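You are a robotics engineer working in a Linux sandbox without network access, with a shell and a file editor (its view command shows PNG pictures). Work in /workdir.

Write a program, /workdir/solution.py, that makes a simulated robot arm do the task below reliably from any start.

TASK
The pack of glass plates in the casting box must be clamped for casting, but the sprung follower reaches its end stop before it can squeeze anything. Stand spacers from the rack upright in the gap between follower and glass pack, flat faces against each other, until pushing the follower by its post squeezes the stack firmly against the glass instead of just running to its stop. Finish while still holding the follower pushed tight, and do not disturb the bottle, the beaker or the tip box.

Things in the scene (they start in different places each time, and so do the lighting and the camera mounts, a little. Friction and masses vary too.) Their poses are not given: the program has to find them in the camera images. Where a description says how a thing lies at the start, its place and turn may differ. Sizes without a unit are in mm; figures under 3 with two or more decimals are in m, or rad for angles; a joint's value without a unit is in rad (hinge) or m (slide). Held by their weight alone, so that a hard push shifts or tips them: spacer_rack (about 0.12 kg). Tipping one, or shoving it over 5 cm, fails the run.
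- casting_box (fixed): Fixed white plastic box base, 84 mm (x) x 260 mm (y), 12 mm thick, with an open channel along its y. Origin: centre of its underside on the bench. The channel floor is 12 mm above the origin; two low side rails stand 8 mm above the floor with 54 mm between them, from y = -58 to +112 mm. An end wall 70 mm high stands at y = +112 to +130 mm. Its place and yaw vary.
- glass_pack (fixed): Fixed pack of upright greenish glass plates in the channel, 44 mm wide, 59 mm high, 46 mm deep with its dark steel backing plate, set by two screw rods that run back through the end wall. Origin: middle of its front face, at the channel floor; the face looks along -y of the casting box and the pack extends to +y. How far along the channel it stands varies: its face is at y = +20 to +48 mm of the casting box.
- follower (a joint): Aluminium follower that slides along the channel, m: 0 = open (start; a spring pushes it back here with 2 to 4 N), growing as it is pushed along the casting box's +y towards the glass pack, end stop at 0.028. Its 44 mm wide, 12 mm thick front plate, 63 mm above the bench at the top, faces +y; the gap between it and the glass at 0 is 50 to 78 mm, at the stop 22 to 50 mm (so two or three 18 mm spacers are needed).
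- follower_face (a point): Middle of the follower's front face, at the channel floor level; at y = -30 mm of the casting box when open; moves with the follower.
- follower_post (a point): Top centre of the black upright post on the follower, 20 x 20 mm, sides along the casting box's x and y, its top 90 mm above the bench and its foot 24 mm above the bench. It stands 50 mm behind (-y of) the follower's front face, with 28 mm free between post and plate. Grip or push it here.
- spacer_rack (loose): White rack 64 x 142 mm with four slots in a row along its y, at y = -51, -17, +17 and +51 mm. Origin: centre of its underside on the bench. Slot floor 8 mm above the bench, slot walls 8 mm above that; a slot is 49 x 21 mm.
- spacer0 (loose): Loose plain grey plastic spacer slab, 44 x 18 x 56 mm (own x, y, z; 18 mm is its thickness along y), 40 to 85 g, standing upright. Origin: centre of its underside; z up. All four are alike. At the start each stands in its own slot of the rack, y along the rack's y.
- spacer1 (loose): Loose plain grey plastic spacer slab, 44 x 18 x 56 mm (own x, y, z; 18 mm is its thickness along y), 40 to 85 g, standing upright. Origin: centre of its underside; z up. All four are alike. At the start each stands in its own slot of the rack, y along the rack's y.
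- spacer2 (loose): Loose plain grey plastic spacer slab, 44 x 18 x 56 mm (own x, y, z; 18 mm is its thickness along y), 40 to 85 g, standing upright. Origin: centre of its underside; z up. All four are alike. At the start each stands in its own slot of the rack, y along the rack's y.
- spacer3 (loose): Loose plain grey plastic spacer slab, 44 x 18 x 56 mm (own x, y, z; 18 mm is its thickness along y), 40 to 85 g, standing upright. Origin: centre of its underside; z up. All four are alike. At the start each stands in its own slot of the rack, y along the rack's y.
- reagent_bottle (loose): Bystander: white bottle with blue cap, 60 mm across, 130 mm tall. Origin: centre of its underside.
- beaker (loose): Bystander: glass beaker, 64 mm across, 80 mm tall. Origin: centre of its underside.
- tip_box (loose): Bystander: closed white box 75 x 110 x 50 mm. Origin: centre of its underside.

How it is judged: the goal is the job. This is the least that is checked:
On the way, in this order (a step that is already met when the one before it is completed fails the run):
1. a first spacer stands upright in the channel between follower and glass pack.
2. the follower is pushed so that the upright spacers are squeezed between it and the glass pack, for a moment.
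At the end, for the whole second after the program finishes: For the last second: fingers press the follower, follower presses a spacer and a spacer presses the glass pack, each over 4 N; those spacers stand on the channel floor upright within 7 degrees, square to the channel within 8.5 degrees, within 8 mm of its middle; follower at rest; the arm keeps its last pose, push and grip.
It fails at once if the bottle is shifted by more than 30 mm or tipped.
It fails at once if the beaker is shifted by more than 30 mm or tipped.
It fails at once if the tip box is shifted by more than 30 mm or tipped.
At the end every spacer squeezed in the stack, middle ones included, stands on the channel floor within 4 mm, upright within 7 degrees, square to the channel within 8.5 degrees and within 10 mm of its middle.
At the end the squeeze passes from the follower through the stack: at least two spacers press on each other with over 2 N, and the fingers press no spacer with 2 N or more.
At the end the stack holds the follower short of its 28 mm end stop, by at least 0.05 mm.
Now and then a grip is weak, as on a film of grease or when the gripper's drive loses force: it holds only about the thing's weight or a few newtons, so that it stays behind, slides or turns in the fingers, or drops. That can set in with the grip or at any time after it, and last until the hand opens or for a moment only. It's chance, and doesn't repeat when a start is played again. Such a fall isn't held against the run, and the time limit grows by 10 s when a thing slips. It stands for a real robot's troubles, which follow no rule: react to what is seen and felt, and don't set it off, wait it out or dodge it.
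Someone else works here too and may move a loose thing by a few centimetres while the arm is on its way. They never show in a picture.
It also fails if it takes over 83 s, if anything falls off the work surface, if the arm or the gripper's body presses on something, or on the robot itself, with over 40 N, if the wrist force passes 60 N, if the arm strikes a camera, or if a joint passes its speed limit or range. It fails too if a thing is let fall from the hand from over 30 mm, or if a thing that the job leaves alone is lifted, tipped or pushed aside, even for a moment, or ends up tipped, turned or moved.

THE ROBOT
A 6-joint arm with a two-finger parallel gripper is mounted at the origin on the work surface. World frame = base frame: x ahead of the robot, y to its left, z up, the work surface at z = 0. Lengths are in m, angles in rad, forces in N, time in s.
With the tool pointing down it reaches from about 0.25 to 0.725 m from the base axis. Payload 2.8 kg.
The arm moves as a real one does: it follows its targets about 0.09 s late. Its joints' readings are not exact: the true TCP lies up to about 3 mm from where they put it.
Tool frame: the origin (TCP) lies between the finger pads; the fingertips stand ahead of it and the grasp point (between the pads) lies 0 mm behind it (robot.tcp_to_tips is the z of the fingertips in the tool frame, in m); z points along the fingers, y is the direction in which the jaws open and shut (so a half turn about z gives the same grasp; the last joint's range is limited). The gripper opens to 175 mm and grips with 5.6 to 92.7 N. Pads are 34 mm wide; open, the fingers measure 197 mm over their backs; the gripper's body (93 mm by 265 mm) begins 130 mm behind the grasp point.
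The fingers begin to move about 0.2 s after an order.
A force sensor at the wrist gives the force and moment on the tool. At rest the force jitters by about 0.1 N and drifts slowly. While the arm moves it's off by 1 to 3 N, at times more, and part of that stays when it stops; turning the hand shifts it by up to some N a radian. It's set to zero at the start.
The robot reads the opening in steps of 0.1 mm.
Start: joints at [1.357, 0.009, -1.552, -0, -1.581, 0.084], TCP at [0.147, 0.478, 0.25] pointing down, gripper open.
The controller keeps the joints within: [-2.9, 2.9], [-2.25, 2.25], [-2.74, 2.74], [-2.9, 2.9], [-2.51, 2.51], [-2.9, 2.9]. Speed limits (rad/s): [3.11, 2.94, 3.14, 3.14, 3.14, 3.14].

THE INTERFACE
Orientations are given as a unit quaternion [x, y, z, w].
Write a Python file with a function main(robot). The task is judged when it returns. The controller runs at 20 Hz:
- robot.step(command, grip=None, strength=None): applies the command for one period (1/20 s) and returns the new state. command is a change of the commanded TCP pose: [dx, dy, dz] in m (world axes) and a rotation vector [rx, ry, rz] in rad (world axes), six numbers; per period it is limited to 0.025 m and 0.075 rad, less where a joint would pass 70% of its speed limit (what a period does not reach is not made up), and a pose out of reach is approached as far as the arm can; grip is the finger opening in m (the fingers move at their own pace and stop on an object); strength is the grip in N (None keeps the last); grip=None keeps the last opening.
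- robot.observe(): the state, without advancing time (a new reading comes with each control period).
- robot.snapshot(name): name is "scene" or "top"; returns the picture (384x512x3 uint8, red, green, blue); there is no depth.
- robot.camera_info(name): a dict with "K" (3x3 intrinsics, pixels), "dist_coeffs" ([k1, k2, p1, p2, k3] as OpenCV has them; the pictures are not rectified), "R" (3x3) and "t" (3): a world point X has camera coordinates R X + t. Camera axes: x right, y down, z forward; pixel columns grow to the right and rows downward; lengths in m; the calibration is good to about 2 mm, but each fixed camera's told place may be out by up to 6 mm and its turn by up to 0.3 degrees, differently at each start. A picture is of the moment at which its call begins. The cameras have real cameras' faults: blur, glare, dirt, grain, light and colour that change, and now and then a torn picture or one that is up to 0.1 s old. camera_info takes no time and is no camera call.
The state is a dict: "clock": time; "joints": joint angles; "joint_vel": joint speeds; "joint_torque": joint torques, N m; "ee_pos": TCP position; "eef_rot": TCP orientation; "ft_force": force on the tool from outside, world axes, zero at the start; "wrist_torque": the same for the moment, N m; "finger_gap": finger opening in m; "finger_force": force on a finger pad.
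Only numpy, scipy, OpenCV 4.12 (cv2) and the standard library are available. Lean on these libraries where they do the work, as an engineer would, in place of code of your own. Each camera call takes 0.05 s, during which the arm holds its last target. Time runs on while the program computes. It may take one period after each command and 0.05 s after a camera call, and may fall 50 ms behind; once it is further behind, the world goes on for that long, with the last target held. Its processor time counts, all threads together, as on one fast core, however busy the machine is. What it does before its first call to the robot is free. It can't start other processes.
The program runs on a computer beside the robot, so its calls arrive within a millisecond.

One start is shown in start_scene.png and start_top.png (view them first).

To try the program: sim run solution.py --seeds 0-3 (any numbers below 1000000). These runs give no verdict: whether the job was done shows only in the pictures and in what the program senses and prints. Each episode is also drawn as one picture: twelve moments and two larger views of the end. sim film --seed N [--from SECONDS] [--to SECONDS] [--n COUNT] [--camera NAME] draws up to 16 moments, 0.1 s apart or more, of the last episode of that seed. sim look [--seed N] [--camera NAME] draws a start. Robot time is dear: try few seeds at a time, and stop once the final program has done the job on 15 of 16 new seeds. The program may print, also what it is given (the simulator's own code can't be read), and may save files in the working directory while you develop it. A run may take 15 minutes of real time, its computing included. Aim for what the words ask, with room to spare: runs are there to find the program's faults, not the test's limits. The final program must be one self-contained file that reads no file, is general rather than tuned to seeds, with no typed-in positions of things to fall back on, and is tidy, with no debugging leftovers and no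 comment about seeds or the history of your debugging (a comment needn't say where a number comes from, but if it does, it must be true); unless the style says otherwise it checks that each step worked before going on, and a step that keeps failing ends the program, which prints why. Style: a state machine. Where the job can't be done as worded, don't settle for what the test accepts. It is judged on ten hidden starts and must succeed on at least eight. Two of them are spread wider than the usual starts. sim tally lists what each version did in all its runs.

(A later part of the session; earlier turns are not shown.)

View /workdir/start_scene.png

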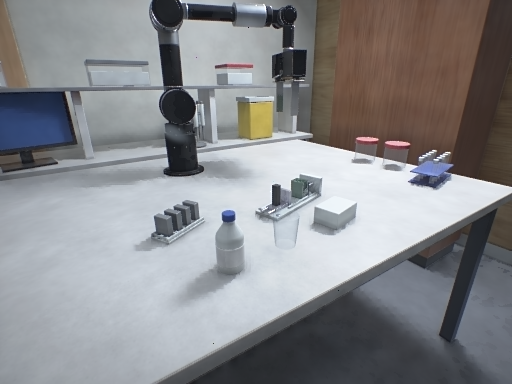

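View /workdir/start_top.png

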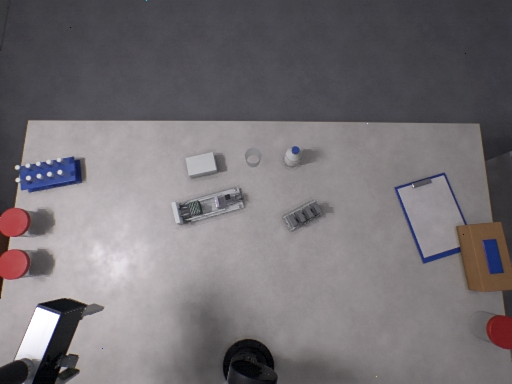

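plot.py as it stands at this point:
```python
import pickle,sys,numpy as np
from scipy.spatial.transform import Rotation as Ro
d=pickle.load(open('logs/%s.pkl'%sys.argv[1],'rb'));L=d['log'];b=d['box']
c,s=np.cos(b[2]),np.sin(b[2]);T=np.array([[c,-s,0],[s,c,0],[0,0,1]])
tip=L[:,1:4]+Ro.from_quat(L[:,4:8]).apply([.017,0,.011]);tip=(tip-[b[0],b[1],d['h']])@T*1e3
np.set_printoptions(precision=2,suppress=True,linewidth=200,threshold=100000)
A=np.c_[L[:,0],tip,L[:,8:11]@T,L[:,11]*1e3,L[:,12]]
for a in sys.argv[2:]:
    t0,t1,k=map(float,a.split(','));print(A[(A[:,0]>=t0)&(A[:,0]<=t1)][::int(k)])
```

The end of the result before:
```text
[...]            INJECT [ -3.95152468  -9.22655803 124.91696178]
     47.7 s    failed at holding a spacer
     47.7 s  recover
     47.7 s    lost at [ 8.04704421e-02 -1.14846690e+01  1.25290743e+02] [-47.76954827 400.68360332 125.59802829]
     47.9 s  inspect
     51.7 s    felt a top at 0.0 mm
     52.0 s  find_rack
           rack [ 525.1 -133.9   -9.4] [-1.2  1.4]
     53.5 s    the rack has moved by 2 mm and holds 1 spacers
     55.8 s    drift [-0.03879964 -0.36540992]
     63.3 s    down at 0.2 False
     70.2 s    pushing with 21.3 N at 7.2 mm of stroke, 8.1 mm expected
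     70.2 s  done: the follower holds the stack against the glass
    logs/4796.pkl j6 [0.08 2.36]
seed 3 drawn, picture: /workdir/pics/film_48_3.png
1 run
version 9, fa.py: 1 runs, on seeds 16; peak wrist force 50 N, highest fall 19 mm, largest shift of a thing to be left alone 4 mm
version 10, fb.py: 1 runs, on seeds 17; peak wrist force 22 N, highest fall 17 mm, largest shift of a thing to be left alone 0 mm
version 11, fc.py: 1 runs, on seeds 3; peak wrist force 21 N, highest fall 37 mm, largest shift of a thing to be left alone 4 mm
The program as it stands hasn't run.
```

```bash
cd /workdir; python3 plot.py 22859 23.8,33,3; sim film --seed 16 --from 24 --to 33 --n 12 --camera scene
```

View /workdir/pics/film_46_16.png

View /workdir/pics/film_48_3.png

```text
[[  23.8    -0.36    8.15   67.87    0.56    0.62    6.05    9.98    2.92]
 [  23.95   -0.71    7.61   68.16    0.83    0.38    2.13    9.98    1.09]
 [  24.1    -0.81    7.57   68.35    0.41    0.05    0.93    9.98    0.4 ]
 [  24.25   -0.79    7.59   74.02    0.02   -0.04    1.11    9.98    0.  ]
 [  24.4    -0.3     9.16   78.78    0.68    0.92   -0.01    9.98    0.  ]
 [  24.55   -2.13   11.16   78.5    -0.14    1.46   -1.11   25.62    0.  ]
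 [  24.7    -2.58   12.31   80.08    0.06    0.95    0.23   62.27    0.  ]
 [  24.85   -2.14   13.64   84.09   -0.12   -0.34    0.36   88.1     0.  ]
 [  25.     -1.31   14.03   87.34   -0.09   -1.3     0.16   89.88    0.  ]
 [  25.15   -0.44   14.28   87.85   -0.05   -0.6     0.43   89.99    0.  ]
 [  25.3    -0.34   15.28   86.99   -0.22   -0.11   -0.05   89.99    0.  ]
 [  25.45   -0.49   15.25   86.38   -0.42   -0.3     0.24   89.99    0.  ]
 [  25.6    -0.55   14.75   85.71   -0.04   -0.1     0.2    89.99    0.  ]
 [  25.75   -0.21   14.58   83.5     0.02   -0.23    0.91   89.99    0.  ]
 [  25.9    -0.34   14.26   77.21    0.11   -0.29    0.35   89.99    0.  ]
 [  26.05   -0.43   14.1    70.19   -0.13   -0.35    0.16   89.99    0.  ]
 [  26.2    -0.34   14.16   63.57    0.35   -0.07    0.01   89.99    0.  ]
 [  26.35   -0.32   14.17   56.86    0.45   -0.1    -0.45   89.99    0.  ]
 [  26.5    -0.33   14.15   50.12   -0.21   -0.19   -0.26   89.99    0.  ]
 [  26.65   -0.31   14.15   43.4     0.05    0.03   -0.32   89.99    0.  ]
 [  26.8    -0.29   14.18   36.66    0.41    0.06    0.32   89.99    0.  ]
 [  26.95   -0.31   14.18   29.87   -0.13   -0.38    0.3    89.99    0.  ]
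 [  27.1    -0.41   14.06   23.47    0.06    0.03   -0.58   89.99    0.  ]
 [  27.25   -0.57   13.91   21.99   -0.31   -0.3     0.01   89.99    0.  ]
 [  27.4    -0.53   13.94   22.02   -0.32   -0.18    0.28   87.05    0.  ]
 [  27.55   -0.52   13.95   22.02   -0.17   -0.28    0.4    72.97    0.  ]
 [  27.7    -0.53   13.97   22.     -0.31   -0.27    0.18   58.07    0.  ]
 [  27.85   -0.56   14.02   22.     -0.31   -0.22    0.94   45.36   30.02]
 [  28.     -0.57   14.02   21.99   -0.36   -0.34    0.89   45.36   30.  ]
 [  28.15   -1.1    13.5    23.96    0.51   -0.29   -3.37   45.36   30.  ]
 [  28.3    -1.82   12.84   49.09   -0.31    0.9    -2.21   45.36   30.  ]
 [  28.45   -0.3    14.29   92.61   -1.12    0.74    0.16   45.36   30.  ]
 [  28.6     0.84   15.43  128.68    0.22   -0.15    1.55   45.36   30.  ]
 [  28.75    0.3    14.93  139.1     0.3     0.05   -0.04   45.36   30.  ]
 [  28.9    -1.96   15.28  139.7     2.08   -1.31   -1.38   45.36   30.  ]
 [  29.05  -23.34   28.06  142.38    0.9    -1.72   -1.18   45.36   30.  ]
 [  29.2   -66.28   52.78  140.89   -0.99    0.3     2.97   45.36   30.  ]
 [  29.35 -102.7    75.34  117.67   -3.37    1.44   -1.04   45.36   30.  ]
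 [  29.5  -111.77   78.26   91.14   -1.08    0.18   -2.91   45.36   30.  ]
 [  29.65 -111.14   79.23   85.54   -0.07    0.12   -1.     45.36   30.  ]
 [  29.8  -110.64   80.09   85.49   -0.11   -0.04   -0.2    45.36   30.  ]
 [  29.95 -110.51   80.1    81.51    0.24   -0.1    -0.06   45.36   30.  ]
 [  30.1  -110.67   79.38   74.06   -0.21   -0.26   -0.69   45.36   30.  ]
 [  30.25 -110.65   79.21   67.05    0.12   -0.43   -0.99   45.36   30.  ]
 [  30.4  -110.61   79.28   60.35   -0.19   -0.21   -0.5    45.36   30.  ]
 [  30.55 -110.43   79.18   53.62   -0.17   -0.38   -0.5    45.36   30.  ]
 [  30.7  -110.39   79.15   46.87    0.25   -0.55   -0.51   45.36   30.  ]
 [  30.85 -110.33   79.13   40.14   -0.14   -0.81   -0.4    45.36   30.  ]
 [  31.   -110.34   79.15   33.39    0.06   -0.19   -0.83   45.36   30.  ]
 [  31.15 -110.3    79.16   26.65   -0.18   -0.56   -0.79   45.36   30.  ]
 [  31.3  -110.29   79.13   19.9    -0.08   -0.12   -0.75   45.36   30.  ]
 [  31.45 -110.31   79.13   13.12   -0.08   -0.3    -0.9    45.36   30.  ]
 [  31.6  -110.24   79.26    9.47  -10.61   -7.59   51.98   45.26   30.  ]
 [  31.75 -110.09   79.43    9.88   -0.08   -0.5     1.78   45.26   29.99]
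 [  31.9  -110.64   78.49   10.31    0.15   -0.1    -0.27   45.26   29.99]
 [  32.05 -110.68   78.51   10.29    0.03   -0.31   -0.69   45.26   29.99]
 [  32.2  -110.36   79.     10.35    0.02   -0.46    0.07   60.48    0.  ]
 [  32.35 -110.2    79.23   10.38   -0.06   -0.19    0.14   67.73    0.  ]
 [  32.5  -110.74   78.32   11.87    0.1     0.07   -2.85   67.94    0.  ]
 [  32.65 -111.64   76.82   35.87   -0.01    0.19   -1.8    68.04    0.  ]
 [  32.8  -110.54   78.74   78.18    0.07   -0.74    0.83   68.04    0.  ]
 [  32.95 -109.74   80.12  113.37    0.28    0.09    2.09   68.04    0.  ]]
picture: /workdir/pics/part_1_16.png
```

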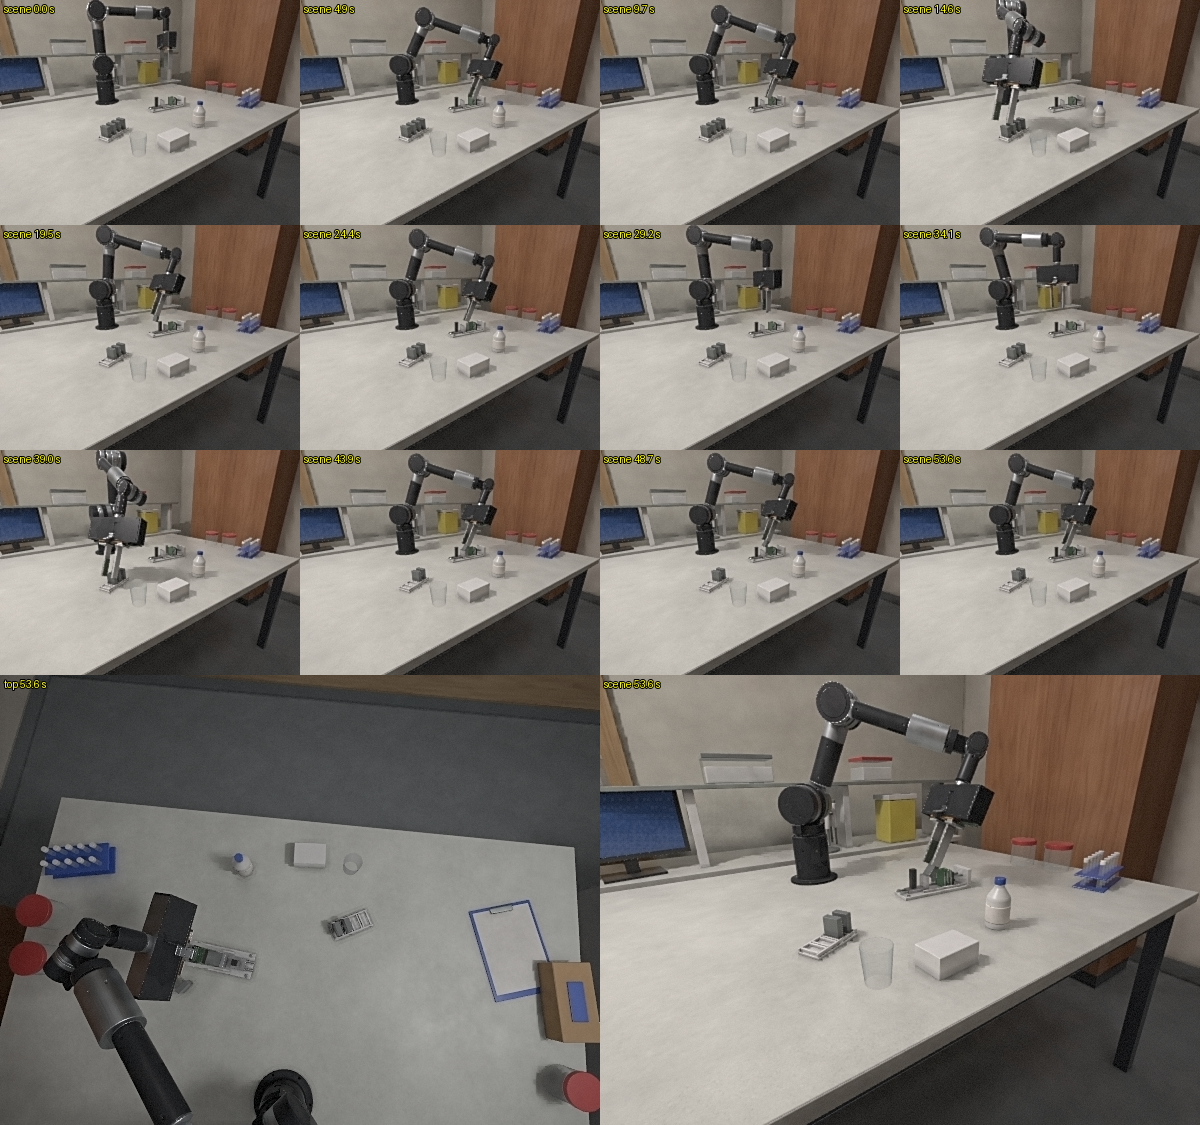

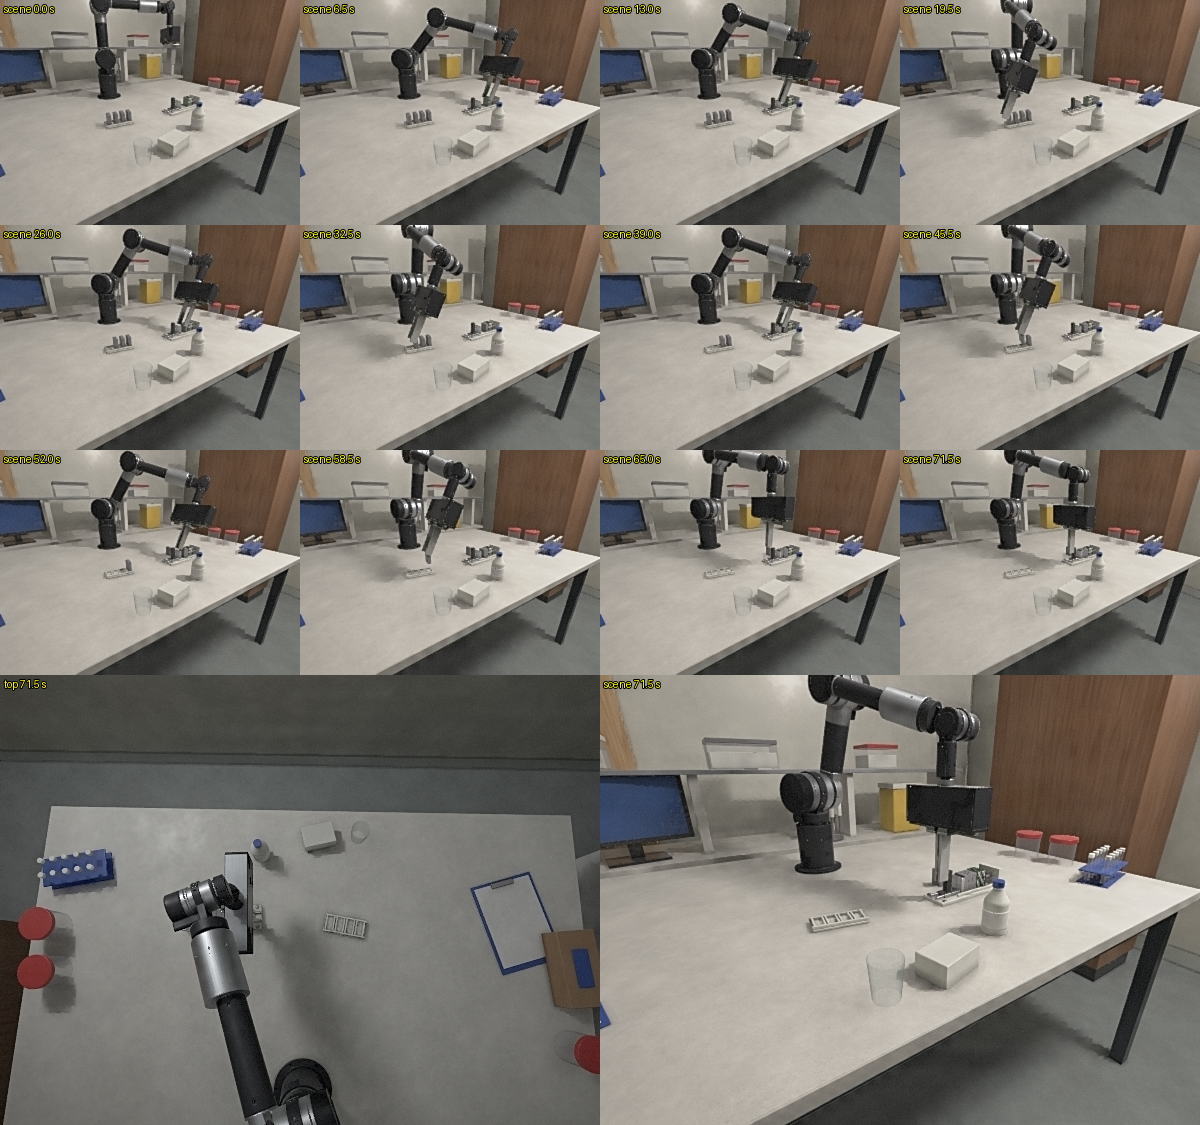

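```bash
cd /workdir; python3 plot.py 22859 37.6,39.8,2 42,44.4,2;  sim film --seed 16 --from 37.5 --to 44 --n 4 --camera scene; python3 - <<'E'
import cv2
im=cv2.imread('pics/film_46_16.png');cv2.imwrite('v.png',np:=cv2.hconcat([cv2.resize(im[840:930,870:1000],None,fx=6,fy=6,interpolation=cv2.INTER_CUBIC),cv2.resize(im[915:1005,150:280],None,fx=6,fy=6,interpolation=cv2.INTER_CUBIC)]))
E
```

View /workdir/v.png

```text
[[  37.63  222.73 -436.79   68.1    -0.25    0.02   -0.75   68.04    0.  ]
 [  37.73  223.16 -436.84   68.19    0.16   -0.2     0.5    68.04    0.  ]
 [  37.83  224.05 -436.77   68.39    0.23    0.01    0.5    68.04    0.  ]
 [  37.93  224.78 -436.64   66.84    0.     -0.35    0.58   68.04    0.  ]
 [  38.03  224.28 -436.59   62.85    0.11   -0.16   -0.13   68.04    0.  ]
 [  38.13  223.9  -436.54   58.73   -0.1     0.07    0.08   68.04    0.  ]
 [  38.23  223.86 -436.5    55.1    -0.18    0.28   -0.22   68.04    0.  ]
 [  38.33  223.92 -436.44   51.62   -0.34   -0.07    0.21   68.04    0.  ]
 [  38.43  223.77 -436.38   48.24   -0.21    0.25   -0.32   68.04    0.  ]
 [  38.53  223.54 -436.36   46.97    0.02   -0.1    -0.     68.04    0.  ]
 [  38.63  223.67 -436.36   47.01    0.15    0.11    0.18   68.04    0.  ]
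 [  38.73  223.67 -436.34   47.      0.06    0.04    0.18   68.04    0.  ]
 [  38.83  223.69 -436.36   47.03    0.02   -0.05    0.26   60.69    0.  ]
 [  38.93  223.63 -436.46   46.99   -0.7    -0.75    0.35   51.03    0.1 ]
 [  39.03  223.61 -436.76   47.01   -0.23   -0.24   -0.27   43.58   29.94]
 [  39.13  223.6  -436.87   47.03    0.21   -0.1    -0.35   43.58   29.92]
 [  39.23  223.62 -436.93   47.06    0.02    0.09   -0.33   43.58   29.92]
 [  39.33  223.59 -437.     47.12   -0.01    0.17   -1.03   43.58   29.92]
 [  39.43  223.19 -437.44   48.6    -0.23    0.2    -0.85   43.58   29.92]
 [  39.53  223.39 -437.42   51.56    0.11   -0.16   -0.82   43.58   29.92]
 [  39.63  223.75 -437.35   54.94   -0.29   -0.12   -0.19   43.58   29.92]
 [  39.73  223.63 -437.26   57.82    0.28   -0.07   -2.26   43.58   29.92]]
[[ 42.03  -1.47   4.32 121.75  -0.23  -0.22  -0.88  43.68  29.9 ]
 [ 42.13  -1.27   4.56 122.01  -0.05  -0.15  -0.51  43.68  29.9 ]
 [ 42.23  -1.11   4.83 122.22  -0.17  -0.29  -0.65  43.68  29.9 ]
 [ 42.33  -0.59   5.51 121.64  -0.21   0.24  -0.36  43.68  29.9 ]
 [ 42.43  -0.24   5.98 119.47   0.01  -0.08  -1.16  43.68  29.9 ]
 [ 42.53  -0.38   5.74 118.09   0.29  -0.23  -0.64  43.68  29.9 ]
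 [ 42.63  -0.34   5.76 116.48  -0.05  -0.22  -0.11  43.68  29.9 ]
 [ 42.73  -0.25   5.57 113.3   -0.17   0.06  -0.3   43.68  29.9 ]
 [ 42.83  -0.31   5.22 109.38  -0.45  -0.19  -0.98  43.68  29.9 ]
 [ 42.93  -0.29   5.12 105.69  -0.11  -0.71  -0.64  43.68  29.9 ]
 [ 43.03  -0.23   5.14 102.15   0.08  -0.04  -0.1   43.68  29.9 ]
 [ 43.13  -0.2    5.1   98.66  -0.15  -0.18  -0.34  43.68  29.9 ]
 [ 43.23  -0.16   5.14  95.2   -0.16   0.17  -0.38  43.68  29.9 ]
 [ 43.33  -0.11   5.09  91.71  -0.12  -0.51  -0.41  43.68  29.9 ]
 [ 43.43  -0.06   5.43  88.35  -2.84   7.25  11.07  43.68  29.94]
 [ 43.53   0.03   6.11  87.62   0.53   7.44  11.34  43.68  29.94]
 [ 43.63   0.08   6.13  87.8    0.96   4.67   7.97  43.68  29.94]
 [ 43.73  -0.06   5.95  88.04   1.56   3.97   5.95  43.68  29.92]
 [ 43.83  -0.22   5.76  88.36   1.81   3.58   3.7   43.68  29.91]
 [ 43.93  -0.36   5.57  88.6    0.84   3.46   3.02  43.68  29.9 ]
 [ 44.03  -0.53   5.37  88.9    0.52   2.47  -0.48  43.68  29.89]
 [ 44.13  -1.33   4.15  92.    -0.76  -0.31  -0.63  43.68  29.9 ]
 [ 44.23  -1.16   4.52  95.47  -0.12  -0.03  -1.82  43.68  29.9 ]
 [ 44.33  -1.21   4.61 104.1   -0.44   0.01  -1.33  43.68  29.9 ]]
picture: /workdir/pics/part_2_16.png
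```

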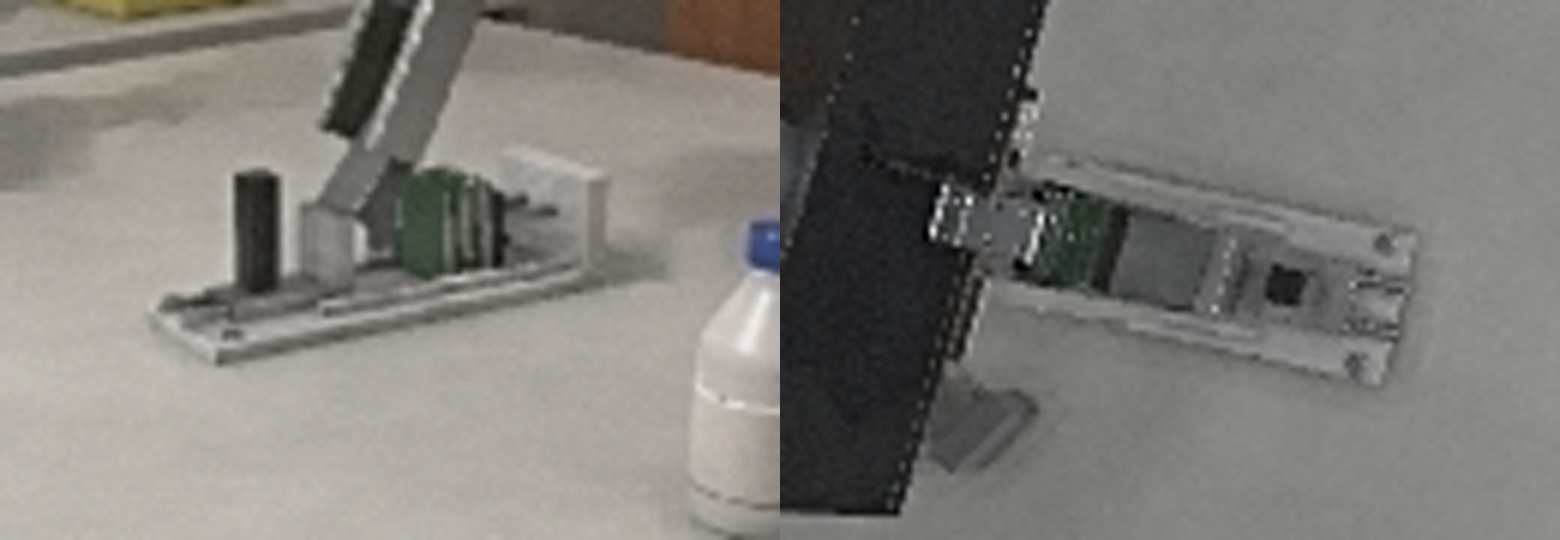

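```bash
cd /workdir; python3 plot.py 22859 39.6,42.1,1;  sim film --seed 16 --from 39.3 --to 42.3 --n 16 --camera scene
```

View /workdir/pics/part_3_16.png

```text
[[  39.63  223.75 -437.35   54.94   -0.29   -0.12   -0.19   43.58   29.92]
 [  39.68  223.98 -437.28   56.35    0.35    0.1    -0.8    43.58   29.92]
 [  39.73  223.63 -437.26   57.82    0.28   -0.07   -2.26   43.58   29.92]
 [  39.78  222.81 -437.34   60.83   -0.08    0.01   -3.46   43.58   29.92]
 [  39.83  222.09 -437.52   66.79   -0.47   -0.43   -4.13   43.58   29.92]
 [  39.88  222.1  -437.7    75.97   -0.21   -0.62   -2.61   43.58   29.92]
 [  39.93  222.79 -437.88   87.38    0.02    0.21   -1.72   43.58   29.92]
 [  39.98  223.62 -438.06   99.29   -0.22    0.12    0.32   43.58   29.92]
 [  40.03  224.56 -438.19  110.14    1.3    -0.1     1.2    43.58   29.92]
 [  40.08  225.35 -438.22  118.37    0.24   -0.88    1.92   43.58   29.92]
 [  40.13  225.65 -438.19  123.03    0.42   -0.23    1.96   43.58   29.92]
 [  40.18  225.2  -438.16  124.23    0.24   -0.11    0.69   43.58   29.92]
 [  40.23  224.48 -438.08  123.98   -0.43    0.13   -0.61   43.58   29.92]
 [  40.28  224.01 -438.11  123.77    1.13    0.12   -0.11   43.58   29.92]
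 [  40.33  221.85 -438.29  123.      3.14    0.42   -0.33   43.58   29.92]
 [  40.38  216.2  -438.83  121.75    3.05   -1.05   -0.53   43.58   29.92]
 [  40.43  206.75 -438.6   120.55    2.42   -3.59   -1.47   43.58   29.92]
 [  40.48  194.98 -435.52  120.24    2.09   -3.1    -0.99   43.58   29.92]
 [  40.53  181.63 -428.11  120.41    1.82   -3.89   -1.95   43.58   29.92]
 [  40.58  167.42 -416.62  120.88    0.84   -1.6    -1.11   43.58   29.92]
 [  40.63  153.06 -401.99  121.4     0.51   -0.68   -0.87   43.58   29.92]
 [  40.68  139.2  -385.66  121.92    0.23   -0.06   -1.29   43.58   29.92]
 [  40.73  125.89 -368.44  122.33    0.13   -0.48    0.07   43.58   29.92]
 [  40.78  113.02 -350.87  122.54    0.06    0.06   -0.65   43.58   29.92]
 [  40.83  100.86 -333.55  122.96   -0.56   -0.17   -0.83   43.58   29.92]
 [  40.88   89.27 -316.24  123.45    1.04    0.34   -0.72   43.58   29.92]
 [  40.93   77.66 -298.11  123.45    2.62    1.29   -0.28   43.58   29.92]
 [  40.98   65.55 -280.08  123.05   -0.33   -0.73   -2.02   43.58   29.92]
 [  41.03   54.02 -261.88  123.02   -1.49    0.02   -1.45   43.58   29.92]
 [  41.08   43.39 -243.18  123.22    0.03   -0.43   -0.35   43.58   29.92]
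 [  41.13   33.25 -224.2   123.42    0.01   -1.55   -1.47   43.58   29.92]
 [  41.18   23.43 -205.04  123.53    0.29    0.06   -2.16   43.58   29.92]
 [  41.23   13.94 -185.74  123.56    0.     -0.59   -0.3    43.58   29.92]
 [  41.28    4.88 -166.24  123.56   -0.01   -0.69   -0.24   43.58   29.92]
 [  41.33   -3.67 -146.55  123.62   -1.21   -0.38   -0.89   43.58   29.92]
 [  41.38  -11.56 -126.55  123.74   -0.24   -1.14   -1.26   43.58   29.92]
 [  41.43  -18.73 -106.27  123.84   -0.7    -0.4    -0.75   43.58   29.92]
 [  41.48  -24.73  -86.87  124.4     0.16   -6.31    0.43   43.58   30.09]
 [  41.53  -29.38  -66.69  124.71   -0.65   -5.71    0.6    43.68   30.09]
 [  41.58  -31.89  -46.25  124.8    -3.93   -4.14    1.26   43.68   30.05]
 [  41.63  -31.05  -26.76  124.56   -4.2     2.01    2.37   43.68   29.98]
 [  41.68  -26.13  -10.37  123.85   -1.75    4.69   -0.66   43.68   29.9 ]
 [  41.73  -19.01    0.15  122.8     0.2     4.28   -0.62   43.68   29.9 ]
 [  41.78  -11.96    4.97  121.68    1.01    2.74   -1.27   43.68   29.9 ]
 [  41.83   -6.49    6.09  120.97    1.38    1.15   -1.24   43.68   29.9 ]
 [  41.88   -3.23    5.61  120.85    1.24   -0.42   -1.32   43.68   29.9 ]
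 [  41.93   -1.79    4.85  121.39    0.84   -0.54   -0.52   43.68   29.9 ]
 [  41.98   -1.46    4.38  121.71    0.19   -0.38   -0.56   43.68   29.9 ]
 [  42.03   -1.47    4.32  121.75   -0.23   -0.22   -0.88   43.68   29.9 ]
 [  42.08   -1.42    4.37  121.81   -0.11   -0.28   -0.68   43.68   29.9 ]]
picture: /workdir/pics/part_3_16.png
```

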